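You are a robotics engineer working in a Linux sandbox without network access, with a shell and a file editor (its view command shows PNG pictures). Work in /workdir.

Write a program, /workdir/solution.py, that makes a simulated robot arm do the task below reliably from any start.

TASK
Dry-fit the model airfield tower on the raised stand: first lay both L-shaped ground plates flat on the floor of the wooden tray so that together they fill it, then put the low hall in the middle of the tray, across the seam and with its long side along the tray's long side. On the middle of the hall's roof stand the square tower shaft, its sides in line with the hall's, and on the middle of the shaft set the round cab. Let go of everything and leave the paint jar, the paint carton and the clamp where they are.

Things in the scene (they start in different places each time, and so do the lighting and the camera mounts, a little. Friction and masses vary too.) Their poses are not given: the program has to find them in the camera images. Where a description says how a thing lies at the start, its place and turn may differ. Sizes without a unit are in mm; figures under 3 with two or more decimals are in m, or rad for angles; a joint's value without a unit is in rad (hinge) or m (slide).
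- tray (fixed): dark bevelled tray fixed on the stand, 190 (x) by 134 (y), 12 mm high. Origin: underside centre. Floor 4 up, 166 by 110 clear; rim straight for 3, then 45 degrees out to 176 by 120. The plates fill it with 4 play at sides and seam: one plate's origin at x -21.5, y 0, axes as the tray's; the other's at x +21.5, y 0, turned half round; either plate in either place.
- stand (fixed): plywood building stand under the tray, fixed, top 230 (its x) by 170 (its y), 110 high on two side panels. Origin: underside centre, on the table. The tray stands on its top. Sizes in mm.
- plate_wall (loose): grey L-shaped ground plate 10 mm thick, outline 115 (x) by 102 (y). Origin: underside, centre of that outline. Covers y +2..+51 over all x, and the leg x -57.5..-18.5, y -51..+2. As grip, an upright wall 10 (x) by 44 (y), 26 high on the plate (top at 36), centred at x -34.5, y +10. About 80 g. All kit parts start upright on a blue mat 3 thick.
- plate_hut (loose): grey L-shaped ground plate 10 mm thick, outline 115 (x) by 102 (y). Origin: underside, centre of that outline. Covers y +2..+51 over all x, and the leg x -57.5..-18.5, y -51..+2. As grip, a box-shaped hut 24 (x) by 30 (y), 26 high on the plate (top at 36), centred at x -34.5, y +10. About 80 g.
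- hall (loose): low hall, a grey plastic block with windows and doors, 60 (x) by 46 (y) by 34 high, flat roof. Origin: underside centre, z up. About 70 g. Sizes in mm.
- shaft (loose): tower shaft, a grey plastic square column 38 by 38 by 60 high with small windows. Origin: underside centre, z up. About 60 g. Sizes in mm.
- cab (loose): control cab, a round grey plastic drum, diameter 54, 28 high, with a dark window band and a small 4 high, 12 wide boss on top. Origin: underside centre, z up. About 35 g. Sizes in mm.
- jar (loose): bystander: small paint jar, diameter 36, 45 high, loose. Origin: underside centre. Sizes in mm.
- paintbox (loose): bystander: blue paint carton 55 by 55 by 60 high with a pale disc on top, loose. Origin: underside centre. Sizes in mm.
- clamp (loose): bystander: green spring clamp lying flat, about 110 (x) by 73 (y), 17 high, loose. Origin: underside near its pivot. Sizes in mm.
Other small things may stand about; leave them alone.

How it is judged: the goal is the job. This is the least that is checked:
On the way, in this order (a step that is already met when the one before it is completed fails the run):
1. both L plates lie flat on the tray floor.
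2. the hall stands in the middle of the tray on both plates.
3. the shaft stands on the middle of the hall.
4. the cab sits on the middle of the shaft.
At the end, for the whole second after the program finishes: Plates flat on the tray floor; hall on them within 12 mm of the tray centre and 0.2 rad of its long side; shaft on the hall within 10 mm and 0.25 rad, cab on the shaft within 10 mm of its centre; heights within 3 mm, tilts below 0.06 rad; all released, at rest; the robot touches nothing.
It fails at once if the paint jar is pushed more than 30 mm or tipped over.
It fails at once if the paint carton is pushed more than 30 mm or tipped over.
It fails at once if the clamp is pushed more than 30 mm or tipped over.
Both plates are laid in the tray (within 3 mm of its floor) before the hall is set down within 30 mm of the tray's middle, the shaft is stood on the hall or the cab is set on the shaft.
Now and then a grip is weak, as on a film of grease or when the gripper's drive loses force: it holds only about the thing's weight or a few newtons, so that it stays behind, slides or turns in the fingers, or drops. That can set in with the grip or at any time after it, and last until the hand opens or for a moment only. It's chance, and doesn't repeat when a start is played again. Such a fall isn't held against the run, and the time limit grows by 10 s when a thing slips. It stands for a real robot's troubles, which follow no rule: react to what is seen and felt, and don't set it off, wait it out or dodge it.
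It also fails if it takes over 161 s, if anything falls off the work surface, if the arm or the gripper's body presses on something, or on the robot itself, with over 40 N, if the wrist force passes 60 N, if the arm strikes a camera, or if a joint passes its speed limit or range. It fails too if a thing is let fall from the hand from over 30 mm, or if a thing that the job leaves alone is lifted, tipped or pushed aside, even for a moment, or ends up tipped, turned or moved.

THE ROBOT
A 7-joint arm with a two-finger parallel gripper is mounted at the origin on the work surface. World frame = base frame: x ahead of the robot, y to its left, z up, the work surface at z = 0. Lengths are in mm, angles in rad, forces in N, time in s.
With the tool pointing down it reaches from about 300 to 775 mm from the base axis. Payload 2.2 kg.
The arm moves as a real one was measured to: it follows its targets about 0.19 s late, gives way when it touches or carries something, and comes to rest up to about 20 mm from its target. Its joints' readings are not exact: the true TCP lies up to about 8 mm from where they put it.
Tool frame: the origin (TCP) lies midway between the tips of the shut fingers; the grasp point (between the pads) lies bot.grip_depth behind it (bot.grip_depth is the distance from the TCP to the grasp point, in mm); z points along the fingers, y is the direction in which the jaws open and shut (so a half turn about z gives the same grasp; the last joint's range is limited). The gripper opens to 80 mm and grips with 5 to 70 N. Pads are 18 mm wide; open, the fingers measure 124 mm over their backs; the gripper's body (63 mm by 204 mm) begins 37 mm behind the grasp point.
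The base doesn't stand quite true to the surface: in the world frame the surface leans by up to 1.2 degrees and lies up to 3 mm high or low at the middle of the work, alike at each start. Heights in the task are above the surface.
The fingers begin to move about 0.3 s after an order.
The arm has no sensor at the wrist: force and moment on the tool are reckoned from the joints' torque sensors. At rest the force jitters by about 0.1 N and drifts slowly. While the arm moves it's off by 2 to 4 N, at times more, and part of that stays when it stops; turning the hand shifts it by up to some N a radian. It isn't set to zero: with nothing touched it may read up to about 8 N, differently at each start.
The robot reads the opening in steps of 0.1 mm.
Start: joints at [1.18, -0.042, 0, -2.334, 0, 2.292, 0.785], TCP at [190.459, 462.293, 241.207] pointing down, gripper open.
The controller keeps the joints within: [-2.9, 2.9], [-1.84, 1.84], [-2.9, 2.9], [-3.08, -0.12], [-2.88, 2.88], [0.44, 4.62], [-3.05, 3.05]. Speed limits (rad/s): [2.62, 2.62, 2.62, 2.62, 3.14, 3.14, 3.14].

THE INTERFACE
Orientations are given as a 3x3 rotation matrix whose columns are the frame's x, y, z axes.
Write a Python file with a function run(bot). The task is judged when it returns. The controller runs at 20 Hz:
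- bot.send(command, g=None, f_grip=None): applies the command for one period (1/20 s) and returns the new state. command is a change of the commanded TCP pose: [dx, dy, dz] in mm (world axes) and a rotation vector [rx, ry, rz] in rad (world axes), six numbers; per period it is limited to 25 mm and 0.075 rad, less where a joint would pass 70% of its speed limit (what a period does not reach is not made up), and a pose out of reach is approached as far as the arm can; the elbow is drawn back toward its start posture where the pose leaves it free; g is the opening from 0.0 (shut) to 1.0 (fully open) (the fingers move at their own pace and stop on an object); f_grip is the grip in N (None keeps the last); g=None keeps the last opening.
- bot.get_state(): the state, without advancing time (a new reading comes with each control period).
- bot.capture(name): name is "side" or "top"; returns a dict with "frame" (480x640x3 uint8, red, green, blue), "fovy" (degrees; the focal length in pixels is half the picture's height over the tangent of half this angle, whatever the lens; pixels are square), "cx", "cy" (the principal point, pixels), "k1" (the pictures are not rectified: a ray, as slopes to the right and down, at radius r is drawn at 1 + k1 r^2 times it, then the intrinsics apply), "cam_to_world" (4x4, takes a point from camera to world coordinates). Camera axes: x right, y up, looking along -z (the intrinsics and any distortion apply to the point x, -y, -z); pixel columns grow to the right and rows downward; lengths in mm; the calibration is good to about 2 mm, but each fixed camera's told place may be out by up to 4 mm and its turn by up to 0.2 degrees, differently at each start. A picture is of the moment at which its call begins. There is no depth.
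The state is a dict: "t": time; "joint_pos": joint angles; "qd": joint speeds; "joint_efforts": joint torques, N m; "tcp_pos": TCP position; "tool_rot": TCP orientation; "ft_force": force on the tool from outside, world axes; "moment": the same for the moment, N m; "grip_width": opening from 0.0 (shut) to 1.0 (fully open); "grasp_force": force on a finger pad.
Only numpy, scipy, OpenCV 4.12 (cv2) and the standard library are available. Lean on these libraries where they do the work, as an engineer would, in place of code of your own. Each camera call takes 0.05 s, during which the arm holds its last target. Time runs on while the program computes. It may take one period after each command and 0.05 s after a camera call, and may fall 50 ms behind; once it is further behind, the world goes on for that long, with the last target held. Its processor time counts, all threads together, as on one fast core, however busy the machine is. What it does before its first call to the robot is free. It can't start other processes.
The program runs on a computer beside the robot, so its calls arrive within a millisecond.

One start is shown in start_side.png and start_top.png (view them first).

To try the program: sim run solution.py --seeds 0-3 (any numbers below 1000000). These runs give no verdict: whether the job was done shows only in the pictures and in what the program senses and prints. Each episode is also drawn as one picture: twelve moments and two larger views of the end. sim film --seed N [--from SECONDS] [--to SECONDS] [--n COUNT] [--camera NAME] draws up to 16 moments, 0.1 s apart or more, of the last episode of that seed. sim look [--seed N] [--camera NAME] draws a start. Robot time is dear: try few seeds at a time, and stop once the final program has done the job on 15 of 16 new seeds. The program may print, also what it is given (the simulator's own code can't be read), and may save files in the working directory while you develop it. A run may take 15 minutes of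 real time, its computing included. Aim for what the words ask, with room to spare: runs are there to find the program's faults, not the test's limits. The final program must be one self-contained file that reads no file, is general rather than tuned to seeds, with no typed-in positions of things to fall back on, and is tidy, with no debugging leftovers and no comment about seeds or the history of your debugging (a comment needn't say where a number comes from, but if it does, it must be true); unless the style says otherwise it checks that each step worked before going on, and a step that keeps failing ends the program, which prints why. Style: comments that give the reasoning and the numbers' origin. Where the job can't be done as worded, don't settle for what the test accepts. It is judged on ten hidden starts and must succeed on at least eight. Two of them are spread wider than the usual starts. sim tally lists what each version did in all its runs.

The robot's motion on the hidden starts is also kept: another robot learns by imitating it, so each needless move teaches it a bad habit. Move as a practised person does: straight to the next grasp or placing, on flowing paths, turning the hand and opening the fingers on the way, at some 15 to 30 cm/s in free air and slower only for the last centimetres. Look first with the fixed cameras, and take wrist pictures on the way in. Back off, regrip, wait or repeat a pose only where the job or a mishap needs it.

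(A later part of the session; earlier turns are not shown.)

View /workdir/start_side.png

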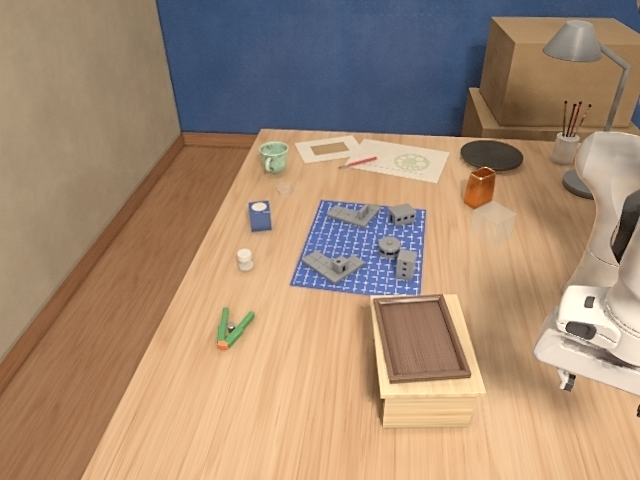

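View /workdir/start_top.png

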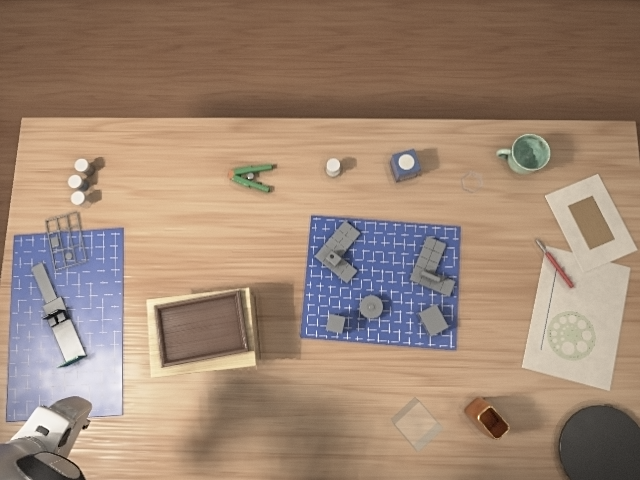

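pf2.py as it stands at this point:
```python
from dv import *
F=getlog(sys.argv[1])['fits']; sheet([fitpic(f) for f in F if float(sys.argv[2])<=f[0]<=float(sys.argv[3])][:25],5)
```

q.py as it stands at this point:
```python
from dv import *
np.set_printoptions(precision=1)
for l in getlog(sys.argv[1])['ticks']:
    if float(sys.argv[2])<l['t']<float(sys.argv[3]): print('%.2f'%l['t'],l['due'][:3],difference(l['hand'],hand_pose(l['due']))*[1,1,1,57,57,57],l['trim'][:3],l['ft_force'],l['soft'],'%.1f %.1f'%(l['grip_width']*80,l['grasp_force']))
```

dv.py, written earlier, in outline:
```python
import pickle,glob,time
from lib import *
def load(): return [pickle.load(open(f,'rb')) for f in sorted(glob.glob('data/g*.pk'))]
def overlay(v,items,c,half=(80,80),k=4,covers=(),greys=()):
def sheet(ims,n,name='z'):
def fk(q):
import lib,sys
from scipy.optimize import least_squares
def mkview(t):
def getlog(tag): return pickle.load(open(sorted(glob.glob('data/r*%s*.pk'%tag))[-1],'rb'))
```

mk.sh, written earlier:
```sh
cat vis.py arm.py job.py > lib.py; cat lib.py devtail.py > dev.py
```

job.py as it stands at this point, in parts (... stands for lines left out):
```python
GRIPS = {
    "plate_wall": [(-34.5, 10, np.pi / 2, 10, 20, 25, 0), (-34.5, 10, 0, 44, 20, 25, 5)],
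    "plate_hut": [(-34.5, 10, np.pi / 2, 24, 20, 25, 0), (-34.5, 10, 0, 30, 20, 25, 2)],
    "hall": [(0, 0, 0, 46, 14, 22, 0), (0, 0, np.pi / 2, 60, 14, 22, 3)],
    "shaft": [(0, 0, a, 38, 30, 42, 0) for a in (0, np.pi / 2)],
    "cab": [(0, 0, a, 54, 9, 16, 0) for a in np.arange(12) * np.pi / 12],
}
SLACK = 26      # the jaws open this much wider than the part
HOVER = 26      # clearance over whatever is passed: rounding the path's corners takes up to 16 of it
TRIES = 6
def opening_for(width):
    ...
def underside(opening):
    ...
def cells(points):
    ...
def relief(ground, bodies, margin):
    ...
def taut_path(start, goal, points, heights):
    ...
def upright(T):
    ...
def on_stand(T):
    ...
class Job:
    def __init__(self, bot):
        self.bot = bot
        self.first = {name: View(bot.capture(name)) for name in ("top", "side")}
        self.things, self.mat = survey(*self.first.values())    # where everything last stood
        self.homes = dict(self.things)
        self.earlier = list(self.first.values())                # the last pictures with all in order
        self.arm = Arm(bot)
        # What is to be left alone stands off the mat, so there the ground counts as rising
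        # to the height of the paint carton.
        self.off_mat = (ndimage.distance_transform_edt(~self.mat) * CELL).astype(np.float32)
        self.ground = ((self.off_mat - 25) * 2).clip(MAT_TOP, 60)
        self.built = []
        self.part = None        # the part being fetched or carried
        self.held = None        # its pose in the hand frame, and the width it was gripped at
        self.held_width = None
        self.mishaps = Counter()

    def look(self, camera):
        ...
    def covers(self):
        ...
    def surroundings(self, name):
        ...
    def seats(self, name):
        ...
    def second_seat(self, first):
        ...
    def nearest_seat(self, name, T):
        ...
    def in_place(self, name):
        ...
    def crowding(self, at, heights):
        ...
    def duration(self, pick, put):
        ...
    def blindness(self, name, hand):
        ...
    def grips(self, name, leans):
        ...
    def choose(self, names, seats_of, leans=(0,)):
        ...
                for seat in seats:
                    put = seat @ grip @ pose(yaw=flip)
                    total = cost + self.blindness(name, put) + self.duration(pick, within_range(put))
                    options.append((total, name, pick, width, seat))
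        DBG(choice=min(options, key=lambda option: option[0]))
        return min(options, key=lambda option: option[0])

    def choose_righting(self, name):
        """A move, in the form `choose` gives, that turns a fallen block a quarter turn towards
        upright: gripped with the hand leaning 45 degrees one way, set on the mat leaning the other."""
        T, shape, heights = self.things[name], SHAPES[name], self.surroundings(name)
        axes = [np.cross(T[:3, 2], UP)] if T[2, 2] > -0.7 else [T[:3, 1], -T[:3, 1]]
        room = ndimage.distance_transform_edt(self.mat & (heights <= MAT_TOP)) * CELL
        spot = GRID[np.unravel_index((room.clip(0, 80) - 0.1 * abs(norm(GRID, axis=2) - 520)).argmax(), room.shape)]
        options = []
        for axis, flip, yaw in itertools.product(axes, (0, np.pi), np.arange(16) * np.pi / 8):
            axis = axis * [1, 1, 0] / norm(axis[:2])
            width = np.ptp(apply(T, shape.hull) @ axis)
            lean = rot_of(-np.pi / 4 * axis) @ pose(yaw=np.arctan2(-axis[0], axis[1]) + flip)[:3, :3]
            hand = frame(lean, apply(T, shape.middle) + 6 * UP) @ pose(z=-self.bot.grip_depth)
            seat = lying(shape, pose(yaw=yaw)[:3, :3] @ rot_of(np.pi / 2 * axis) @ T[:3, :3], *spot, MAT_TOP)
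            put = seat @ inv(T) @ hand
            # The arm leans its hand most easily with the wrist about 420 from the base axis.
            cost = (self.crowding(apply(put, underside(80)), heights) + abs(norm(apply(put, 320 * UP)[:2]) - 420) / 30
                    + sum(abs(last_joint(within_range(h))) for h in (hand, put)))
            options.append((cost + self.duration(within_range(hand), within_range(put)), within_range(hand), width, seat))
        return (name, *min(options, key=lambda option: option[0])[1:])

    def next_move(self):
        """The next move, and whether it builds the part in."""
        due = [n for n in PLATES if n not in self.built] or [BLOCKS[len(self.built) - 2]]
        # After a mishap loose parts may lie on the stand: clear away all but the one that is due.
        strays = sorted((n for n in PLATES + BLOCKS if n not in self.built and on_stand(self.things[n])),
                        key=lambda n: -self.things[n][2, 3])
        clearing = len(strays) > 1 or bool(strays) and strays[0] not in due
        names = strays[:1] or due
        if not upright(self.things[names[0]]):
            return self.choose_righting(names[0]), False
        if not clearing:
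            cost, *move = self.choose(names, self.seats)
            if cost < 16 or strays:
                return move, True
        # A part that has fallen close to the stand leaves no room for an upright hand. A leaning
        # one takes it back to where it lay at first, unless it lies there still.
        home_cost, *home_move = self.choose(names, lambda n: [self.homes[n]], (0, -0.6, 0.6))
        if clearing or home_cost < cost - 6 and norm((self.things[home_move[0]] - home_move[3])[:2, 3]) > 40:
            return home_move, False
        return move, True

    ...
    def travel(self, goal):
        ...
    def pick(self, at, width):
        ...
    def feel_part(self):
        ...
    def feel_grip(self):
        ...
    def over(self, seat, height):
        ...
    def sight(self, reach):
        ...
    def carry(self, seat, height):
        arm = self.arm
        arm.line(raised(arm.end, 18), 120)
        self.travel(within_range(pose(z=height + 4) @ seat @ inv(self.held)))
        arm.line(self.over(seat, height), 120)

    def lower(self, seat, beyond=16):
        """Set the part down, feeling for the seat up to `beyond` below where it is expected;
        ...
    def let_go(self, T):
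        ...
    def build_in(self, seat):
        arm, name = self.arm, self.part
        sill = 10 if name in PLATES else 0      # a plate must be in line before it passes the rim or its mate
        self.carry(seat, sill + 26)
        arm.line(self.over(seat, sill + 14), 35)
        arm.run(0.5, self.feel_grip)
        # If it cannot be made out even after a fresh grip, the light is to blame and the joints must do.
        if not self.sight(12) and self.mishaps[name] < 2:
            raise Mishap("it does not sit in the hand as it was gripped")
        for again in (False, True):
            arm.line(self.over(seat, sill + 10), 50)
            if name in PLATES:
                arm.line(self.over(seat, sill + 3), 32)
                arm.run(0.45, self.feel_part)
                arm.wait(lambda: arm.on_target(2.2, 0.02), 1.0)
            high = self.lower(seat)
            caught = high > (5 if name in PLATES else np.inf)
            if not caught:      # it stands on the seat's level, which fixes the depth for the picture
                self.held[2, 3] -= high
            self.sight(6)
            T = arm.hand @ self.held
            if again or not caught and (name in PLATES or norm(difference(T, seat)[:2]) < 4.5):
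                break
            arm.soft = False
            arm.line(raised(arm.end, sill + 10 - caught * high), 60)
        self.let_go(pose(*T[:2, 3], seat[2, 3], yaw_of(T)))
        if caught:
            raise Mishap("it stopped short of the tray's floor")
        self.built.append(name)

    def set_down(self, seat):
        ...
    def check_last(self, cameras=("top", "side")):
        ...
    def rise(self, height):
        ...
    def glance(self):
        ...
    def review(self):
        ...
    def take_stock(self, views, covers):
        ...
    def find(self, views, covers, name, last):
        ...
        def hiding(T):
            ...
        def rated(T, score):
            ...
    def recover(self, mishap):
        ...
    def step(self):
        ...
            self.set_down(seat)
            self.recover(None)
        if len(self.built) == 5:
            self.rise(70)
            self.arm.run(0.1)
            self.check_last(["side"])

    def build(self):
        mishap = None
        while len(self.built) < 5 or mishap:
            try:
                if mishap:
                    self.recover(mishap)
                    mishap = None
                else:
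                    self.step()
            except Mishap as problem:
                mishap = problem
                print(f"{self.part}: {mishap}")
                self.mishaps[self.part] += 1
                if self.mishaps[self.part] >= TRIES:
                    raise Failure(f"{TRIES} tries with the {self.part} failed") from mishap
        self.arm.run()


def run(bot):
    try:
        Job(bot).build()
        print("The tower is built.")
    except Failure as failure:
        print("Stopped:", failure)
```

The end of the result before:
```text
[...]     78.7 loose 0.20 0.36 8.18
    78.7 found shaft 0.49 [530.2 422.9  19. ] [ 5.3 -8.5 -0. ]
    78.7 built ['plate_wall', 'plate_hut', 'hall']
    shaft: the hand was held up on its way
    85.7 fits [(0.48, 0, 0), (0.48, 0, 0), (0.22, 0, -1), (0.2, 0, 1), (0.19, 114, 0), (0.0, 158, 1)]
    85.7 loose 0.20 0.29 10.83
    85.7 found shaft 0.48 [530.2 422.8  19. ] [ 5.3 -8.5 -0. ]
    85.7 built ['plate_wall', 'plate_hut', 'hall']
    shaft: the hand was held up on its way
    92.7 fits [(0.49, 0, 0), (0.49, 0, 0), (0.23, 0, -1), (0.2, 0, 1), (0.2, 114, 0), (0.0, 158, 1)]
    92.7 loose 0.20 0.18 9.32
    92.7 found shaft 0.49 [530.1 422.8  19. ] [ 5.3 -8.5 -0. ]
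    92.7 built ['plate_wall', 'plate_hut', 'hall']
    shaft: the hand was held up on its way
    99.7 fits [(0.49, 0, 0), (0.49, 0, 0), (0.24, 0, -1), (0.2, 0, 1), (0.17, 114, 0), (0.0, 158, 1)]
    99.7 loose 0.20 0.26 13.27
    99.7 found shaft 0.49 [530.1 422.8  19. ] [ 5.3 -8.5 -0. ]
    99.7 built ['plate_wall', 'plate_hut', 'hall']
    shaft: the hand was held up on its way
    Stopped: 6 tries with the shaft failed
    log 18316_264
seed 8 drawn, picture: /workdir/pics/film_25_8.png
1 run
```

```bash
cd /workdir && sim film --seed 8 --from 44 --to 54 --n 16; python3 pf2.py 18316_264 41 56; python3 q.py 18316_264 44.5 53 | head -180
```

View /workdir/pics/z.png

```text
picture: /workdir/pics/part_1_8.png
44.55 [513.6  54.6 127.4] [-0.1 -1.  -2.8 -0.3 -0.6 -1.5] [ 0.9 -1.3 -5.8] [ 1.7 -0.6  4.4] False 79.9 0.0
44.60 [515.9  54.8 119.7] [-0.8 -1.5 -3.9 -0.3 -0.5 -1.5] [ 0.9 -1.3 -5.8] [ 1.3 -0.6  2.9] False 80.0 0.0
44.65 [517.2  55.  111.9] [-1.3 -1.9 -4.6 -0.4 -0.5 -1.4] [ 0.9 -1.3 -5.8] [ 2.1 -0.4  5.1] False 80.0 0.0
44.70 [517.8  55.1 104.2] [-1.7 -1.9 -4.8 -0.4 -0.5 -1.1] [ 0.9 -1.3 -5.8] [ 1.5 -0.9  6.3] False 80.0 0.0
44.75 [518.   55.2  96.5] [-1.8 -1.8 -4.5 -0.4 -0.5 -0.7] [ 0.9 -1.3 -5.8] [ 1.2 -0.3  5.8] False 80.0 0.0
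44.80 [518.1  55.4  88.7] [-1.7 -1.5 -3.8 -0.4 -0.5 -0.4] [ 0.9 -1.3 -5.8] [ 0.3 -0.2  4.4] False 80.0 0.0
44.85 [518.3  55.5  81. ] [-1.4 -1.3 -2.8 -0.4 -0.6 -0.2] [ 0.9 -1.3 -5.8] [-1.  -0.4  4.6] False 80.0 0.0
44.90 [518.4  55.6  73.2] [-1.  -1.1 -1.7 -0.4 -0.6 -0.1] [ 0.9 -1.3 -5.8] [-1.4 -0.2  4.3] False 80.0 0.0
44.95 [518.6  55.7  65.5] [-0.7 -1.  -0.8 -0.4 -0.6 -0.1] [ 0.9 -1.3 -5.8] [-1.6 -2.2  5. ] False 80.0 0.0
45.00 [518.7  55.8  58. ] [-0.5 -1.  -0.3 -0.4 -0.6 -0.2] [ 0.9 -1.3 -5.8] [-0.2 -0.6  5.8] False 80.0 0.0
45.05 [518.8  55.9  50.9] [-0.4 -1.1 -0.1 -0.4 -0.6 -0.2] [ 0.9 -1.3 -5.8] [-0.3 -0.6  5.2] False 80.0 0.0
45.10 [519.   56.1  44.3] [-0.5 -1.2 -0.3 -0.4 -0.5 -0.2] [ 0.9 -1.3 -5.8] [ 0.3 -0.8  4.5] False 80.0 0.0
45.15 [519.1  56.2  38.4] [-0.7 -1.3 -0.6 -0.5 -0.4 -0.2] [ 0.9 -1.3 -5.8] [ 0.2 -0.8  4. ] False 80.0 0.0
45.20 [519.3  56.3  33.4] [-0.8 -1.3 -1.  -0.5 -0.3 -0.2] [ 1.  -1.2 -5.8] [-0.2 -0.2  4.3] False 80.0 0.0
45.25 [519.4  56.4  29.2] [-0.8 -1.3 -1.3 -0.5 -0.2 -0.2] [ 1.  -1.2 -5.7] [-0.5 -1.   4.7] False 80.0 0.0
45.30 [519.5  56.5  25.8] [-0.6 -1.2 -1.3 -0.4 -0.1 -0.2] [ 1.  -1.1 -5.6] [-1.2 -0.9  3.5] False 80.0 0.0
45.35 [519.7  56.7  23.2] [-0.4 -1.  -1.2 -0.4 -0.  -0.2] [ 1.1 -1.  -5.6] [-0.9 -0.7  3.1] False 80.0 0.0
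45.40 [519.8  56.8  21.1] [-0.2 -0.8 -0.7 -0.4  0.1 -0.2] [ 1.1 -1.  -5.5] [-1.2 -0.8  3.2] False 80.0 0.0
45.45 [519.9  56.8  19.5] [-0.  -0.6 -0.2 -0.3  0.1 -0.2] [ 1.1 -0.9 -5.4] [-1.1 -1.1  3.2] False 80.0 0.0
45.50 [520.   56.9  18.4] [ 0.  -0.5  0.4 -0.3  0.1 -0.2] [ 1.1 -0.9 -5.4] [-0.9 -0.7  3.1] False 80.0 0.0
45.55 [520.   56.9  17.6] [-0.1 -0.4  0.9 -0.3  0.2 -0.2] [ 1.1 -0.8 -5.5] [-1.3 -0.8  3.2] False 80.0 0.0
45.60 [520.   57.   17.1] [-0.2 -0.3  1.3 -0.2  0.2 -0.2] [ 1.1 -0.8 -5.5] [-1.3 -0.6  3.6] False 80.0 0.0
45.75 [520.1  57.   16.7] [-0.3 -0.3  1.7 -0.2  0.2 -0.2] [ 1.1 -0.8 -5.6] [-1.1 -0.7  3.5] False 77.8 0.0
45.80 [520.1  57.   16.7] [-0.3 -0.3  1.7 -0.2  0.2 -0.2] [ 1.2 -0.8 -5.7] [-1.2 -0.7  3.5] False 73.9 0.0
45.85 [520.1  57.   16.7] [-0.3 -0.3  1.7 -0.2  0.2 -0.2] [ 1.2 -0.8 -5.8] [-1.3 -0.9  3.5] False 69.2 0.0
45.90 [520.1  57.   16.7] [-0.3 -0.3  1.6 -0.2  0.2 -0.2] [ 1.2 -0.8 -5.9] [-1.3 -0.8  3.7] False 64.4 0.0
45.95 [520.1  57.   16.7] [-0.3 -0.2  1.6 -0.2  0.2 -0.2] [ 1.2 -0.7 -6. ] [-1.  -0.9  3.7] False 59.5 0.0
46.00 [520.1  57.   16.7] [-0.4 -0.2  1.5 -0.1  0.2 -0.2] [ 1.2 -0.7 -6.1] [-0.9 -0.9  3.6] False 54.5 0.0
46.05 [520.1  57.   16.7] [-0.3 -0.1  1.5 -0.1  0.2 -0.2] [ 1.2 -0.7 -6.2] [-0.9 -1.   4.2] False 52.7 35.0
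46.10 [519.8  56.9  18.2] [ 0.  0.  0.  0. -0. -0.] [ 1.2 -0.7 -6.2] [-1.  -1.   3.8] False 52.7 35.0
46.15 [519.8  56.9  18.2] [ 0.  0.  0.  0. -0. -0.] [ 1.2 -0.7 -6.2] [-0.9 -0.5  3.7] False 52.7 35.0
46.20 [519.8  56.9  18.2] [ 0.  -0.1 -0.1  0.  -0.  -0. ] [ 1.2 -0.7 -6.2] [-1.6 -3.1  4. ] False 52.5 19.7
46.25 [519.7  56.9  18.5] [ 0.1 -0.7 -0.3  0.  -0.  -0.1] [ 1.2 -0.7 -6.2] [-0.7 -0.9  2.9] False 53.0 3.5
46.30 [519.7  56.8  19.2] [ 0.2 -0.9 -0.9  0.  -0.  -0.1] [ 1.2 -0.7 -6.2] [-0.5 -0.5  2.3] False 53.1 1.5
46.35 [519.6  56.8  20.5] [ 0.4 -0.8 -2.1  0.  -0.  -0.1] [ 1.2 -0.6 -6.1] [-0.1 -0.2  2.5] False 53.2 1.4
46.40 [519.6  56.8  20.9] [ 0.4 -0.8 -2.5  0.  -0.  -0.1] [ 1.2 -0.6 -6.1] [-0.4 -0.7  2. ] True 53.2 1.4
46.45 [519.6  56.7  21.3] [ 0.5 -0.8 -2.9  0.  -0.  -0.1] [ 1.2 -0.6 -6.1] [-0.2 -0.5  2.1] True 53.2 1.4
46.50 [519.6  56.7  21.8] [ 0.5 -0.7 -3.3  0.  -0.  -0.1] [ 1.2 -0.6 -6.1] [-0.5 -0.4  1.9] True 53.2 1.4
46.55 [519.6  56.7  22. ] [ 0.5 -0.7 -3.5  0.  -0.  -0.1] [ 1.2 -0.6 -6.1] [-0.4 -0.6  2. ] True 53.2 1.4
46.60 [519.7  56.7  21.9] [ 0.4 -0.7 -3.4 -0.   0.  -0.2] [ 1.2 -0.6 -6.1] [-0.3 -0.5  2.2] True 53.2 1.4
46.65 [519.7  56.7  21.5] [ 0.4 -0.6 -3.  -0.   0.1 -0.2] [ 1.2 -0.6 -6.1] [-0.1 -0.5  2.2] True 53.2 1.4
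46.70 [519.8  56.7  20.7] [ 0.3 -0.5 -2.2 -0.   0.1 -0.2] [ 1.2 -0.6 -6.1] [ 0.2 -0.4  2.3] True 53.2 1.4
46.75 [519.8  56.7  19.6] [ 0.2 -0.4 -1.1 -0.   0.1 -0.3] [ 1.2 -0.6 -6.1] [ 0.3 -0.6  2.3] True 53.2 1.4
46.80 [519.9  56.8  18.5] [ 0.2 -0.4 -0.  -0.   0.1 -0.3] [ 1.2 -0.6 -6.1] [ 0.  -0.6  2.5] True 53.2 1.4
46.85 [519.9  56.8  17.4] [ 0.2 -0.3  0.9 -0.   0.1 -0.3] [ 1.2 -0.6 -6.1] [-0.1 -0.6  2.6] True 53.3 1.4
46.90 [519.9  56.8  16.5] [ 0.2 -0.3  1.4  0.   0.1 -0.3] [ 1.2 -0.6 -6.1] [ 0.1 -0.1  2.7] True 53.3 1.4
46.95 [519.9  56.8  15.9] [ 0.  -0.3  1.6  0.   0.1 -0.3] [ 1.2 -0.6 -6.1] [0.5 0.2 2.8] True 53.3 1.4
47.00 [519.9  56.8  15.5] [-0.2 -0.3  1.6  0.   0.2 -0.3] [ 1.2 -0.6 -6.1] [ 0.7 -0.   3.1] True 53.3 1.4
47.05 [519.9  56.8  15.3] [-0.3 -0.3  1.4  0.   0.2 -0.3] [ 1.2 -0.6 -6.1] [ 0.6 -0.1  3.2] True 53.3 1.4
47.10 [519.6  56.5  16.7] [-0.1  0.  -0.2  0.   0.  -0. ] [ 1.2 -0.6 -6.1] [0.6 0.1 3.2] True 53.3 1.4
47.15 [519.6  56.5  16.7] [-0.1  0.  -0.3  0.   0.  -0. ] [ 1.2 -0.6 -6.1] [0.6 0.4 3.2] True 53.3 1.4
47.20 [519.6  56.5  16.7] [-0.1 -0.  -0.3  0.   0.  -0. ] [ 1.2 -0.6 -6.1] [0.6 0.4 3. ] True 53.3 1.4
47.25 [519.6  56.5  16.7] [-0.1 -0.1 -0.3  0.   0.  -0. ] [ 1.2 -0.6 -6.1] [0.6 0.6 3. ] True 53.3 1.4
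47.30 [519.6  56.5  16.7] [-0.1 -0.2 -0.3  0.   0.  -0. ] [ 1.2 -0.6 -6.1] [0.6 0.5 3. ] True 53.2 1.4
47.35 [519.6  56.5  16.7] [-0.1 -0.3 -0.3  0.   0.  -0. ] [ 1.2 -0.6 -6.1] [0.7 0.7 3. ] True 53.2 1.4
47.40 [519.6  56.5  16.7] [-0.1 -0.4 -0.3  0.   0.  -0. ] [ 1.2 -0.6 -6.1] [0.7 0.7 2.9] True 55.4 0.0
47.45 [519.6  56.5  16.7] [-0.1 -0.4 -0.3  0.   0.  -0. ] [ 1.2 -0.6 -6.1] [0.5 0.7 3. ] True 59.4 0.0
47.50 [519.6  56.5  16.7] [-0.1 -0.3 -0.3  0.   0.  -0. ] [ 1.2 -0.6 -6.1] [0.5 0.7 2.9] False 64.0 0.0
47.55 [519.6  56.5  16.7] [-0.1 -0.2 -0.3  0.   0.  -0. ] [ 1.2 -0.6 -6.1] [0.5 0.9 2.7] False 68.9 0.0
47.60 [519.6  56.5  16.7] [-0.1 -0.1 -0.3  0.   0.  -0. ] [ 1.2 -0.6 -6.1] [0.7 1.  2.9] False 73.8 0.0
47.65 [519.6  56.5  16.7] [-0.2 -0.  -0.3  0.   0.  -0. ] [ 1.2 -0.6 -6. ] [0.6 0.8 3.1] False 77.3 0.0
47.70 [519.7  56.6  16.7] [-0.2  0.1 -0.3  0.1  0.  -0.1] [ 1.3 -0.6 -6. ] [0.7 0.4 3. ] False 78.7 0.0
47.75 [519.7  56.6  16.7] [-0.3  0.2 -0.3  0.1  0.1 -0.1] [ 1.3 -0.6 -6. ] [0.3 0.4 3. ] False 79.1 0.0
47.80 [519.8  56.7  16.7] [-0.3  0.3 -0.2  0.1  0.1 -0. ] [ 1.3 -0.6 -6. ] [0.3 0.4 2.8] False 79.2 0.0
47.85 [519.8  56.8  16.7] [-0.3  0.3 -0.2  0.   0.1 -0. ] [ 1.3 -0.6 -6. ] [0.7 0.4 2.8] False 79.3 0.0
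47.90 [519.9  56.8  16.7] [-0.4  0.3 -0.2  0.   0.1 -0. ] [ 1.3 -0.6 -6. ] [0.6 0.5 3. ] False 79.3 0.0
47.95 [520.   56.9  16.7] [-0.4  0.3 -0.1  0.   0.1 -0. ] [ 1.3 -0.6 -5.9] [0.4 0.8 3.2] False 79.3 0.0
48.00 [520.   56.9  16.7] [-0.4  0.2 -0.1  0.   0.2 -0. ] [ 1.4 -0.6 -5.9] [0.4 0.6 3.3] False 79.3 0.0
48.15 [520.1  57.   16.7] [-0.4 -0.2 -0.1  0.1  0.2 -0.1] [ 1.4 -0.7 -5.9] [0.3 1.1 3.3] False 77.2 0.0
48.20 [520.1  57.   16.7] [-0.4 -0.3 -0.1  0.1  0.2 -0.1] [ 1.4 -0.6 -5.9] [0.3 0.9 2.9] False 73.1 0.0
48.25 [520.1  57.   16.7] [-0.4 -0.3 -0.1  0.1  0.2 -0.1] [ 1.4 -0.6 -5.9] [0.4 1.  3.1] False 68.6 0.0
48.30 [520.1  57.   16.7] [-0.4 -0.3 -0.1  0.1  0.2 -0.1] [ 1.5 -0.6 -5.9] [0.4 0.9 2.7] False 63.7 0.0
48.35 [520.1  57.   16.7] [-0.4 -0.3 -0.1  0.1  0.2 -0.1] [ 1.5 -0.6 -5.9] [0.3 1.  2.8] False 58.7 0.0
48.40 [520.1  57.   16.7] [-0.4 -0.2 -0.1  0.1  0.2 -0.1] [ 1.5 -0.6 -5.9] [0.3 1.  2.6] False 53.8 0.1
48.45 [520.1  57.   16.7] [-0.3 -0.2 -0.1  0.   0.2 -0.1] [ 1.5 -0.6 -5.9] [0.1 1.1 3. ] False 52.4 34.9
48.50 [519.8  56.8  16.6] [ 0.  0.  0. -0. -0.  0.] [ 1.5 -0.6 -5.9] [0.2 1.1 2.7] False 52.4 34.9
48.55 [519.8  56.8  16.6] [ 0.  0.  0. -0. -0.  0.] [ 1.5 -0.6 -5.9] [0.1 1.1 2.4] False 52.4 34.9
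48.60 [519.8  56.8  16.7] [ 0.  0. -0.  0. -0.  0.] [ 1.5 -0.6 -5.9] [0.1 1.  2.1] False 52.4 34.9
48.65 [519.7  56.8  16.9] [ 0.   0.  -0.3  0.  -0.  -0. ] [ 1.5 -0.6 -5.9] [0.2 0.8 2.2] False 52.4 34.9
48.70 [519.7  56.8  17.6] [ 0.1  0.  -0.9  0.1 -0.  -0. ] [ 1.5 -0.6 -5.9] [0.  0.9 2.3] False 52.4 34.9
48.75 [519.6  56.7  18.9] [ 0.3  0.  -1.9  0.1 -0.  -0. ] [ 1.5 -0.6 -5.8] [-0.1  1.2  1.6] False 52.4 34.9
48.80 [519.5  56.6  21.1] [ 1.1  0.1 -3.1  0.1 -0.1 -0. ] [ 1.5 -0.6 -5.8] [-0.6  0.3  1. ] False 52.4 34.9
48.85 [519.4  56.5  24.5] [ 2.2  0.2 -4.3  0.1 -0.3 -0.1] [ 1.5 -0.6 -5.8] [-1.4 -1.3  0.4] False 52.4 34.9
48.90 [519.2  56.3  29.1] [ 3.1  0.3 -5.4  0.1 -0.3 -0. ] [ 1.5 -0.6 -5.8] [-1.7 -1.  -0.7] False 52.4 34.9
48.95 [519.1  56.2  34.9] [ 3.9  0.3 -6.   0.2 -0.2 -0. ] [ 1.5 -0.6 -5.8] [-0.5 -2.2 -1.3] False 52.4 34.9
49.00 [518.9  56.1  41.9] [ 4.7  0.3 -6.   0.2 -0.   0. ] [ 1.5 -0.6 -5.8] [-0.2 -2.1 -0.7] False 52.4 34.9
49.05 [518.8  56.   49.8] [ 5.7  0.2 -5.2  0.3  0.1  0.1] [ 1.5 -0.6 -5.8] [-0.3 -1.7 -0.1] False 52.4 34.9
49.10 [518.7  55.9  58.3] [ 6.8  0.1 -3.8  0.3  0.2  0.1] [ 1.5 -0.6 -5.8] [-0.6 -2.2 -1.1] False 52.4 34.9
49.15 [518.7  55.9  67.2] [ 7.7 -0.1 -2.1  0.4  0.3  0.2] [ 1.5 -0.6 -5.8] [-0.6 -1.8  0. ] False 52.4 34.9
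49.20 [518.7  55.9  76.3] [ 8.1 -0.2 -0.3  0.4  0.2  0.2] [ 1.5 -0.6 -5.8] [ 1.  -2.2 -0.5] False 52.4 34.9
49.25 [518.7  55.9  85.6] [ 8.  -0.3  1.1  0.4  0.2  0.2] [ 1.5 -0.6 -5.8] [ 0.3 -2.3  0.5] False 52.4 34.9
49.30 [518.7  55.9  94.9] [ 6.6 -1.6  0.1  0.3  0.3  0.2] [ 1.5 -0.6 -5.8] [  2.3  -2.8 -10. ] False 52.3 35.0
49.35 [518.7  55.9 104.1] [ 5.1 -2.7 -3.   0.2  0.5  0.2] [ 1.5 -0.6 -5.8] [ 2.1 -2.3 -7.3] False 52.0 34.9
49.40 [518.7  55.9 113.4] [ 3.6 -3.4 -6.4  0.2  0.6  0.2] [ 1.5 -0.6 -5.8] [ 1.6 -1.9 -6.6] False 51.8 34.8
49.45 [518.8  56.2 122.7] [ 2.5 -3.8 -9.3  0.1  0.8  0.3] [ 1.5 -0.6 -5.8] [ 0.8 -3.1 -5.8] False 51.4 34.7
49.50 [519.   57.  132.2] [  1.5  -4.5 -11.    0.1   1.    0.4] [ 1.5 -0.6 -5.8] [ 0.5 -5.2 -3.9] False 51.1 34.6
49.55 [519.4  58.6 141.7] [  0.8  -5.9 -10.8  -0.    1.    0.5] [ 1.5 -0.6 -5.8] [-0.7 -4.8 -2.1] False 50.9 34.5
49.60 [520.1  61.2 151.5] [ 1.4 -7.3 -8.3 -0.   0.9  0.5] [ 1.5 -0.6 -5.8] [-1.  -2.5  0. ] False 50.9 34.5
49.65 [521.1  64.9 161.4] [ 3.3 -6.2 -3.5  0.1  0.5  0.5] [ 1.5 -0.6 -5.8] [ 2.5 -0.9 -0.7] False 50.9 34.5
49.70 [522.5  69.8 171.6] [ 4.9 -3.6  2.2  0.3  0.2  0.6] [ 1.5 -0.6 -5.8] [ 1.7 -2.5  1.3] False 50.9 34.5
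49.75 [524.   75.6 182. ] [ 5.6 -0.3  7.3  0.5  0.   0.6] [ 1.5 -0.6 -5.8] [ 1.2 -1.1  0.8] False 50.9 34.5
49.80 [525.8  82.2 192.4] [ 5.2  2.7 11.2  0.6 -0.1  0.7] [ 1.5 -0.6 -5.8] [ 0.4 -1.4  2.3] False 50.9 34.5
49.85 [527.8  89.4 202.9] [ 3.9  4.9 13.2  0.6 -0.1  0.7] [ 1.5 -0.6 -5.8] [ 0.3 -1.5  2.9] False 50.9 34.5
49.90 [529.9  97.  213.2] [ 2.2  5.8 13.6  0.6 -0.1  0.6] [ 1.5 -0.6 -5.8] [ 0.4 -0.5  1.5] False 50.9 34.5
49.95 [532.1 105.  222.9] [ 0.5  5.5 12.5  0.5 -0.1  0.5] [ 1.5 -0.6 -5.8] [ 0.7 -2.   3. ] False 50.9 34.5
50.00 [534.4 113.7 231.7] [-1.2  4.1 10.4  0.4 -0.1  0.3] [ 1.5 -0.6 -5.8] [ 3.2 -3.   2.5] False 50.9 34.5
50.05 [537.  123.2 239.4] [-3.1  2.3  7.6  0.2  0.   0.2] [ 1.5 -0.6 -5.8] [ 0.7 -2.7  2.7] False 50.9 34.5
50.10 [539.8 133.5 245.8] [-4.8  0.5  5.   0.   0.   0.2] [ 1.5 -0.6 -5.8] [ 0.8 -2.8  1.5] False 50.9 34.5
50.15 [542.7 144.2 250.6] [-5.7 -0.7  2.9 -0.   0.   0.2] [ 1.5 -0.6 -5.8] [ 1.3 -2.9  2.8] False 50.9 34.5
50.20 [545.6 154.8 254. ] [-5.9 -1.2  1.4  0.  -0.1  0.2] [ 1.5 -0.6 -5.8] [ 0.3 -2.4  4. ] False 50.9 34.5
50.25 [548.3 164.7 256. ] [-5.4 -1.2  0.2  0.1 -0.2  0. ] [ 1.5 -0.6 -5.8] [ 0.5 -1.4  3.3] False 50.9 34.6
50.30 [550.6 173.1 256.9] [-4.6 -1.  -0.7  0.3 -0.4 -0.2] [ 1.5 -0.6 -5.8] [ 1.2 -0.7  4.1] False 50.9 34.5
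50.35 [552.4 179.7 256.8] [-3.5 -0.8 -1.7  0.4 -0.5 -0.4] [ 1.8 -0.5 -5.8] [ 0.6 -0.9  4.4] False 50.9 34.5
50.40 [553.7 184.4 256.1] [-2.5 -0.6 -2.9  0.5 -0.6 -0.6] [ 2.  -0.5 -5.7] [ 2.4 -0.2  4.2] False 50.9 34.5
50.50 [554.9 188.7 253.4] [-1.6 -0.9 -5.   0.4 -0.5 -0.6] [ 2.1 -0.4 -5.5] [ 2.7 -1.5  4.7] False 50.9 34.5
50.55 [555.  189.3 251.8] [-1.4 -1.2 -5.4  0.4 -0.3 -0.6] [ 2.2 -0.4 -5.2] [ 2.7 -0.9  5.3] False 50.9 34.5
50.60 [555.1 189.4 250.1] [-1.2 -1.3 -5.3  0.4 -0.2 -0.5] [ 2.3 -0.3 -4.9] [ 3.1 -1.6  5.3] False 50.9 34.5
50.65 [555.1 189.4 248.5] [-1.1 -1.1 -4.6  0.3 -0.1 -0.4] [ 2.4 -0.2 -4.6] [ 3.5 -1.5  5. ] False 50.9 34.7
50.70 [555.1 189.4 247. ] [-1.  -0.9 -3.6  0.3 -0.1 -0.3] [ 2.5 -0.2 -4.3] [ 3.2 -0.8  5. ] False 50.8 34.6
50.75 [555.1 189.4 245.5] [-1.1 -0.5 -2.3  0.3 -0.1 -0.3] [ 2.5 -0.1 -4.1] [ 3.1 -1.1  4.9] False 50.8 34.7
50.80 [555.1 189.4 244. ] [-1.3 -0.1 -1.1  0.3 -0.  -0.2] [ 2.6 -0.1 -3.9] [ 3.  -1.1  4.6] False 50.7 34.6
50.85 [555.1 189.4 242.4] [-1.4  0.3  0.   0.3  0.  -0.2] [ 2.7 -0.1 -3.9] [ 3.1 -1.4  5.1] False 50.7 34.6
50.90 [555.1 189.4 240.9] [-1.6  0.4  0.8  0.3  0.1 -0.2] [ 2.8 -0.1 -3.9] [ 3.  -2.2  4.9] False 50.6 34.6
50.95 [555.1 189.4 239.2] [-1.8  0.4  1.1  0.2  0.2 -0.2] [ 2.8 -0.1 -3.9] [ 2.1 -1.   4.4] False 50.6 34.6
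51.00 [555.1 189.4 237.6] [-1.9  0.2  0.9  0.2  0.3 -0.2] [ 3.  -0.1 -4. ] [ 2.1 -0.9  3.7] False 50.6 34.6
51.05 [555.1 189.4 236. ] [-1.8 -0.   0.5  0.1  0.5 -0.2] [ 3.  -0.1 -4. ] [ 2.3 -1.4  3.2] True 50.6 34.6
51.10 [555.1 189.4 234.3] [-1.4 -0.2 -0.2  0.1  0.5 -0.2] [ 3.  -0.1 -4. ] [ 2.2 -1.2  4. ] True 50.6 34.6
51.15 [555.1 189.4 232.7] [-0.9 -0.2 -0.9  0.1  0.6 -0.2] [ 3.  -0.1 -4. ] [ 1.8 -0.9  4.5] True 50.6 34.6
51.20 [555.1 189.4 231.1] [-0.4 -0.2 -1.6  0.1  0.6 -0.3] [ 3.  -0.1 -4. ] [ 2.1 -1.   3.8] True 50.6 34.6
51.25 [555.1 189.4 229.4] [ 0.  -0.1 -2.1  0.1  0.6 -0.3] [ 3.  -0.1 -4. ] [ 1.9 -1.1  4.1] True 50.6 34.6
51.30 [555.1 189.4 227.8] [ 0.4  0.1 -2.3  0.1  0.6 -0.3] [ 3.  -0.1 -4. ] [ 2.4 -0.2  4.7] True 50.6 34.6
51.35 [555.1 189.4 226.2] [ 0.8  0.4 -2.1  0.1  0.6 -0.2] [ 3.  -0.1 -4. ] [ 2.  -0.3  4.5] True 50.6 34.6
51.40 [555.1 189.4 224.6] [ 1.   0.6 -1.7  0.1  0.5 -0.2] [ 3.  -0.1 -4. ] [ 2.1 -0.1  4.8] True 50.6 34.6
51.45 [555.1 189.4 223. ] [ 1.1  0.7 -1.   0.1  0.5 -0.2] [ 3.  -0.1 -4. ] [ 2.1 -0.2  4.6] True 50.6 34.6
51.50 [555.1 189.4 221.4] [ 1.1  0.8 -0.3  0.1  0.5 -0.2] [ 3.  -0.1 -4. ] [ 1.9 -0.5  4.1] True 50.6 34.6
51.55 [555.1 189.4 220. ] [ 1.1  0.8  0.5  0.1  0.4 -0.2] [ 3.  -0.1 -4. ] [ 2.2 -0.1  3.7] True 50.6 34.6
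51.60 [555.1 189.4 218.7] [ 1.   0.7  1.1  0.1  0.4 -0.2] [ 3.  -0.1 -4. ] [ 2.4 -0.4  3.6] True 50.6 34.6
51.65 [555.1 189.4 217.6] [ 0.8  0.6  1.7  0.   0.4 -0.2] [ 3.  -0.1 -4. ] [2.7 0.  2.8] True 50.6 34.6
51.70 [555.1 189.4 216.8] [ 0.7  0.5  2.1  0.   0.4 -0.2] [ 3.  -0.1 -4. ] [2.7 0.4 3.4] True 50.6 34.6
51.75 [555.1 189.4 216.2] [ 0.6  0.4  2.4 -0.   0.4 -0.2] [ 3.  -0.1 -4. ] [2.8 0.3 3.5] True 50.6 34.6
51.80 [555.1 189.4 215.9] [ 0.6  0.3  2.6 -0.   0.4 -0.2] [ 3.  -0.1 -4. ] [2.6 0.1 3.8] True 50.6 34.6
51.85 [555.1 189.4 215.7] [ 0.6  0.3  2.7 -0.   0.4 -0.2] [ 3.  -0.1 -4. ] [2.6 0.3 4.1] True 50.6 34.6
51.95 [555.7 189.6 218.5] [ 0.1  0.   0.  -0.  -0.   0. ] [ 3.  -0.1 -4. ] [2.6 0.3 4.1] True 50.6 34.6
52.00 [555.7 189.6 218.5] [ 0.1  0.1 -0.  -0.  -0.   0. ] [ 3.  -0.1 -4. ] [2.5 0.5 3.9] True 50.6 34.6
52.05 [555.7 189.6 218.5] [ 0.1  0.  -0.  -0.1 -0.   0. ] [ 3.  -0.1 -4. ] [2.6 0.5 4.2] True 50.6 34.6
52.10 [555.7 189.6 218.5] [ 0.1 -0.1 -0.  -0.1 -0.   0. ] [ 3.  -0.1 -4. ] [2.9 0.4 3.9] True 50.6 34.6
52.15 [555.7 189.6 218.5] [ 0.2 -0.3 -0.  -0.1 -0.  -0. ] [ 3.  -0.1 -4. ] [2.8 0.3 3.9] True 50.6 34.6
52.20 [555.7 189.6 218.5] [ 0.2 -0.4 -0.1 -0.1 -0.  -0. ] [ 3.  -0.1 -4. ] [2.8 0.2 3.6] True 50.6 34.6
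52.25 [555.7 189.6 218.5] [ 0.3 -0.5 -0.1 -0.1 -0.  -0. ] [ 3.  -0.1 -4. ] [2.7 0.1 3.8] True 52.8 0.0
52.30 [555.7 189.6 218.5] [ 0.3 -0.6 -0.1 -0.1 -0.1 -0. ] [ 3.  -0.1 -4. ] [2.8 0.1 3.7] True 56.8 0.0
52.35 [555.7 189.6 218.5] [ 0.3 -0.6 -0.1 -0.1 -0.1 -0. ] [ 2.9 -0.1 -4. ] [2.7 0.1 3.8] False 61.4 0.0
52.40 [555.7 189.6 218.5] [ 0.3 -0.6 -0.1 -0.1 -0.1 -0. ] [ 2.9 -0.1 -4. ] [2.5 0.2 3.7] False 66.3 0.0
52.45 [555.7 189.6 218.5] [ 0.3 -0.5 -0.1 -0.2 -0.1 -0. ] [ 2.9 -0.  -3.9] [2.4 0.2 3.6] False 71.2 0.0
52.50 [555.7 189.6 218.9] [ 0.5 -0.3 -0.2 -0.2 -0.1 -0. ] [ 2.9 -0.  -3.9] [2.7 0.5 3.3] False 74.7 0.0
52.55 [555.7 189.6 219.9] [ 1.4  0.1 -0.1 -0.1 -0.2 -0. ] [ 2.9  0.  -3.9] [2.1 0.2 3.4] False 76.0 0.0
52.60 [555.7 189.6 221.7] [ 2.7  0.6  0.2 -0.1 -0.5  0. ] [ 2.9  0.  -3.9] [ 1.9 -0.3  1.4] False 76.4 0.0
52.65 [555.7 189.6 224.8] [ 3.9  0.9  0.8 -0.1 -0.6  0. ] [ 2.9  0.  -3.9] [ 1.  -0.9  0.9] False 76.5 0.0
52.70 [555.8 189.6 229.2] [ 4.7  1.   1.6 -0.1 -0.5 -0. ] [ 2.9  0.  -3.9] [ 2.1 -0.8  1.4] False 76.6 0.0
52.75 [555.8 189.6 234.9] [ 5.   1.   2.8 -0.2 -0.4 -0. ] [ 2.9  0.  -3.9] [ 2.6 -1.2 -0.2] False 76.6 0.0
52.80 [555.8 189.7 241.7] [ 5.   0.9  4.2 -0.2 -0.3 -0. ] [ 2.9  0.  -3.9] [3.6 1.1 0.7] False 76.6 0.0
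52.85 [555.9 189.7 249.5] [ 4.8  0.7  5.8 -0.3 -0.2 -0. ] [ 2.9  0.  -3.9] [2.8 0.8 1.2] False 76.6 0.0
52.90 [555.9 189.7 257.5] [ 4.5  0.6  7.5 -0.3 -0.2 -0. ] [ 2.9  0.  -3.9] [ 3.  -0.7  1.7] False 76.6 0.0
52.95 [556.  189.7 265.2] [ 4.1  0.6  8.8 -0.2 -0.3 -0. ] [ 2.9  0.  -3.9] [ 3.6 -2.   1. ] False 76.6 0.0
```

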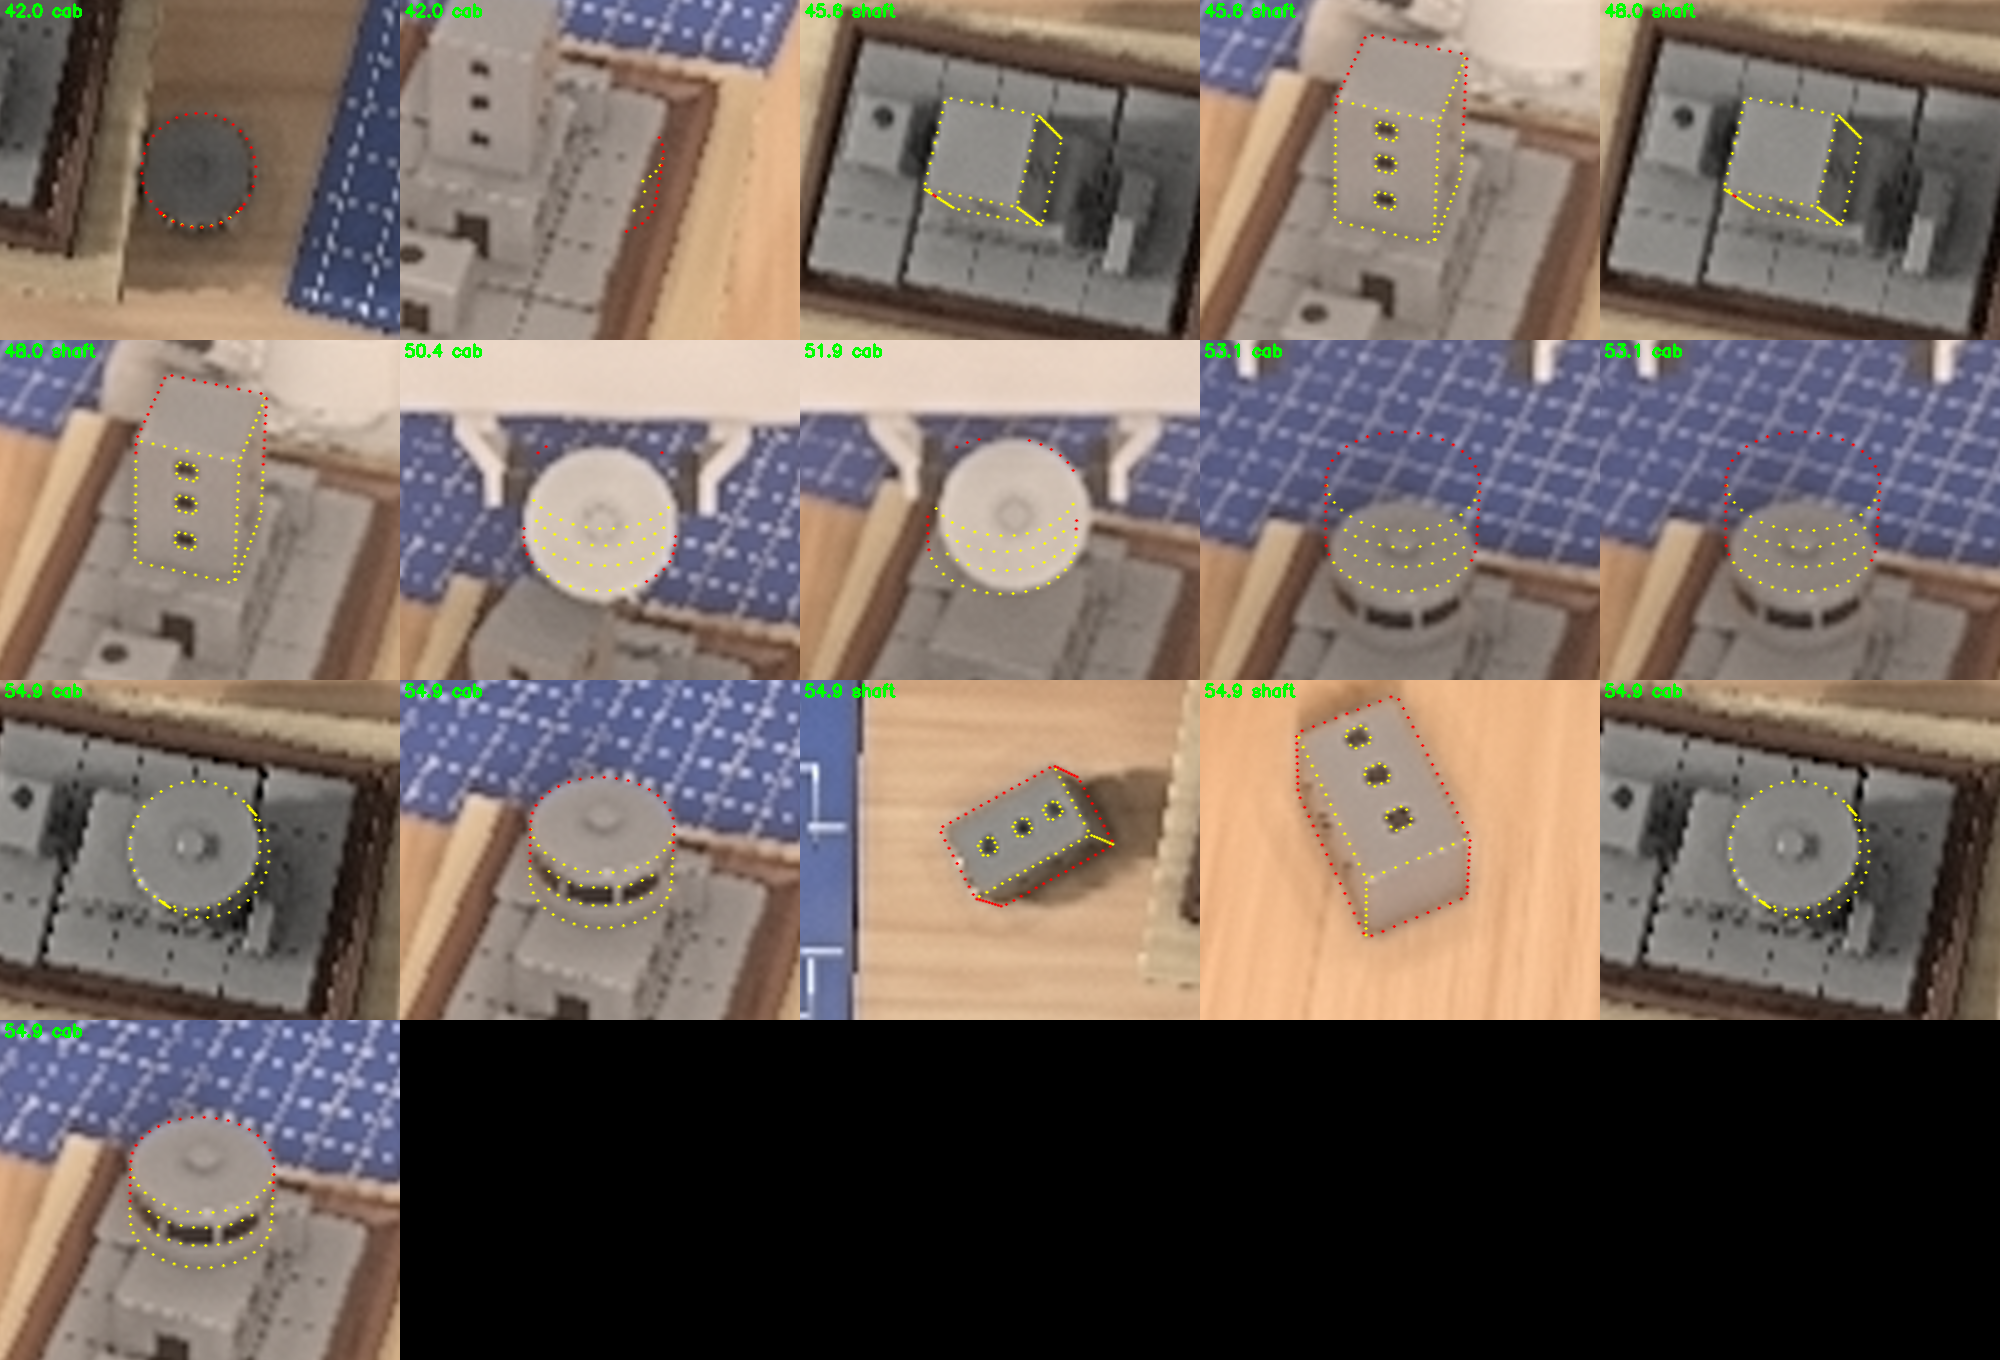

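```bash
cd /workdir && python3 - <<'E'
def sub(f,a,b):
    s=open(f).read(); assert s.count(a)==1,(f,a,s.count(a)); open(f,'w').write(s.replace(a,b))
s=open('job.py').read()
i=s.index('    def choose_righting'); j=s.index('    def next_move')
s=s[:i]+'''    def choose_righting(self, name):
        """A move, in the form `choose` gives, that turns a fallen block a quarter turn towards
        upright: gripped with the hand leaning 45 degrees one way, set on the mat leaning the other.
        Where there is no room for that, the block is first carried there as it lies."""
        T, shape, heights = self.things[name], SHAPES[name], self.surroundings(name)
        axes = [np.cross(T[:3, 2], UP)] if T[2, 2] > -0.7 else [T[:3, 1], -T[:3, 1]]
        room = ndimage.distance_transform_edt(self.mat & (heights <= MAT_TOP)) * CELL
        spot = GRID[np.unravel_index((room.clip(0, 80) - 0.1 * abs(norm(GRID, axis=2) - 520)).argmax(), room.shape)]
        middle = apply(T, shape.middle)
        ways = [(-np.pi / 4, np.pi / 2, 0)]     # the hand's lean, the block's turn, a cost
        if norm(middle[:2] - spot) > 40:
            ways += [(lean, 0, 14) for lean in (0, -0.5, 0.5)]
        options = []
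        for axis, (lean, turn, cost), flip, yaw in itertools.product(axes, ways, (0, np.pi), np.arange(12) * np.pi / 6):
            axis = axis * [1, 1, 0] / norm(axis[:2])
            rot = rot_of(lean * axis) @ pose(yaw=np.arctan2(-axis[0], axis[1]) + flip)[:3, :3]
            pick = frame(rot, middle + 6 * UP) @ pose(z=-self.bot.grip_depth)
            seat = lying(shape, pose(yaw=yaw)[:3, :3] @ rot_of(turn * axis) @ T[:3, :3], *spot, MAT_TOP)
            put = seat @ inv(T) @ pick
            # The arm leans its hand most easily with the wrist about 420 from the base axis.
            for hand in (pick, put):
                cost += (self.crowding(apply(hand, underside(80)), heights) + abs(last_joint(within_range(hand)))
                         + abs(norm(apply(hand, 320 * UP)[:2]) - 420) / 30)
            options.append((cost + self.duration(within_range(pick), within_range(put)),
                            name, within_range(pick), np.ptp(apply(T, shape.hull) @ axis), seat))
        DBG(choice=min(options, key=lambda option: option[0]))
        return min(options, key=lambda option: option[0])

'''+s[j:]
open('job.py','w').write(s)
sub('job.py','return self.choose_righting(names[0]), False','return self.choose_righting(names[0])[1:], False')
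sub('job.py','''        arm.line(raised(arm.end, 18), 120)
''','''        arm.line(raised(arm.end, 18), 120)
        T, tray = arm.hand @ self.held, self.things["tray"]
        if not on_stand(T) and STAND.depth_of(tray, apply(T, SHAPES[self.part].hull) + 40 * UP) > 0:
            away = (T - tray)[:2, 3]    # out from under the stand's top, which overhangs its panels
            arm.line(arm.end + np.r_[45 * away / norm(away), 0, 0, 0, 0], 120)
''')
sub('job.py','''        # If it cannot be made out even after a fresh grip, the light is to blame and the joints must do.
        if not self.sight(12) and self.mishaps[name] < 2:
            raise''','''        # If it cannot be made out even after a fresh grip, the light is to blame and the joints must do.
        if not self.sight(12) and name not in self.unseen:
            self.unseen.add(name)
            raise''')
sub('job.py','''        self.mishaps = Counter()
''','''        self.unseen = set()     # parts that could not be made out in the hand
''')
s=open('job.py').read()
i=s.index('    def build(self)'); j=s.index('def run(bot)')
s=s[:i]+'''    def build(self):
        mishap, tries = None, Counter()
        while len(self.built) < 5 or mishap:
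            try:
                if mishap:
                    self.recover(mishap)
                    mishap = None
                    continue
                self.step()
            except Mishap as problem:
                mishap = problem
                print(f"{self.part}: {mishap}")
            tries[self.part] += 1
            if tries[self.part] >= TRIES and (mishap or self.part not in self.built):
                raise Failure(f"the {self.part} is not in place after {TRIES} tries")
        self.arm.run()


'''+s[j:]
s=s.replace('TRIES = 6','TRIES = 8       # moves per part, those that right it or clear it away included')
open('job.py','w').write(s)
E
sh mk.sh; cat > ch2.py <<'E'
from dv import *
np.set_printoptions(precision=2)
for tag,t,part in (('18316_264',42,'cab'),('18316_264',71.5,'shaft'),('17715_264',53,'shaft')):
    L=getlog(tag)
    class B:
        grip_depth=8.8
        def capture(s,n): return L['shots'][n=='side']
        def get_state(s): return L['ticks'][0]
    lib.DBG=lambda **k:None
    J=Job(B());V=[v for v in L['views'] if abs(v[0]-t)<.06]
    J.things=dict(V[0][7]);J.arm.state=V[0][8];J.arm.halt();J.part=part;J.earlier=list(J.first.values())
    J.take_stock([mkview(v[1:7]) for v in V],J.covers())
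    lib.DBG=lambda note=None,choice=None,**k: print(note or choice[:4]) if note or choice else None
    t0=time.time();m,b=J.next_move();print(b,m[3][2,2],time.time()-t0)
E
python3 ch2.py
```

```text
(np.float64(26.393337365368165), 'cab', array([520.07,  56.99,  16.69,   0.05,  -0.06,   1.31]), 54)
(np.float64(20.521308691019275), 'cab', array([519.82,  61.74,  20.82,   0.65,  -0.06,   1.59]), 54)
True 1.0 0.09650778770446777
(np.float64(39.27804529912486), 'shaft', array([548.18, 393.74,  17.28,  -0.43,  -0.26,   2.12]), np.float64(38.000000023492476))
False -7.605082426888984e-09 0.14795136451721191
(np.float64(18.88777549153231), 'shaft', array([602.69,  18.26,  18.78,   0.77,   0.17,   1.79]), np.float64(38.000000012515784))
False 1.0000000000000002 0.15537714958190918
```

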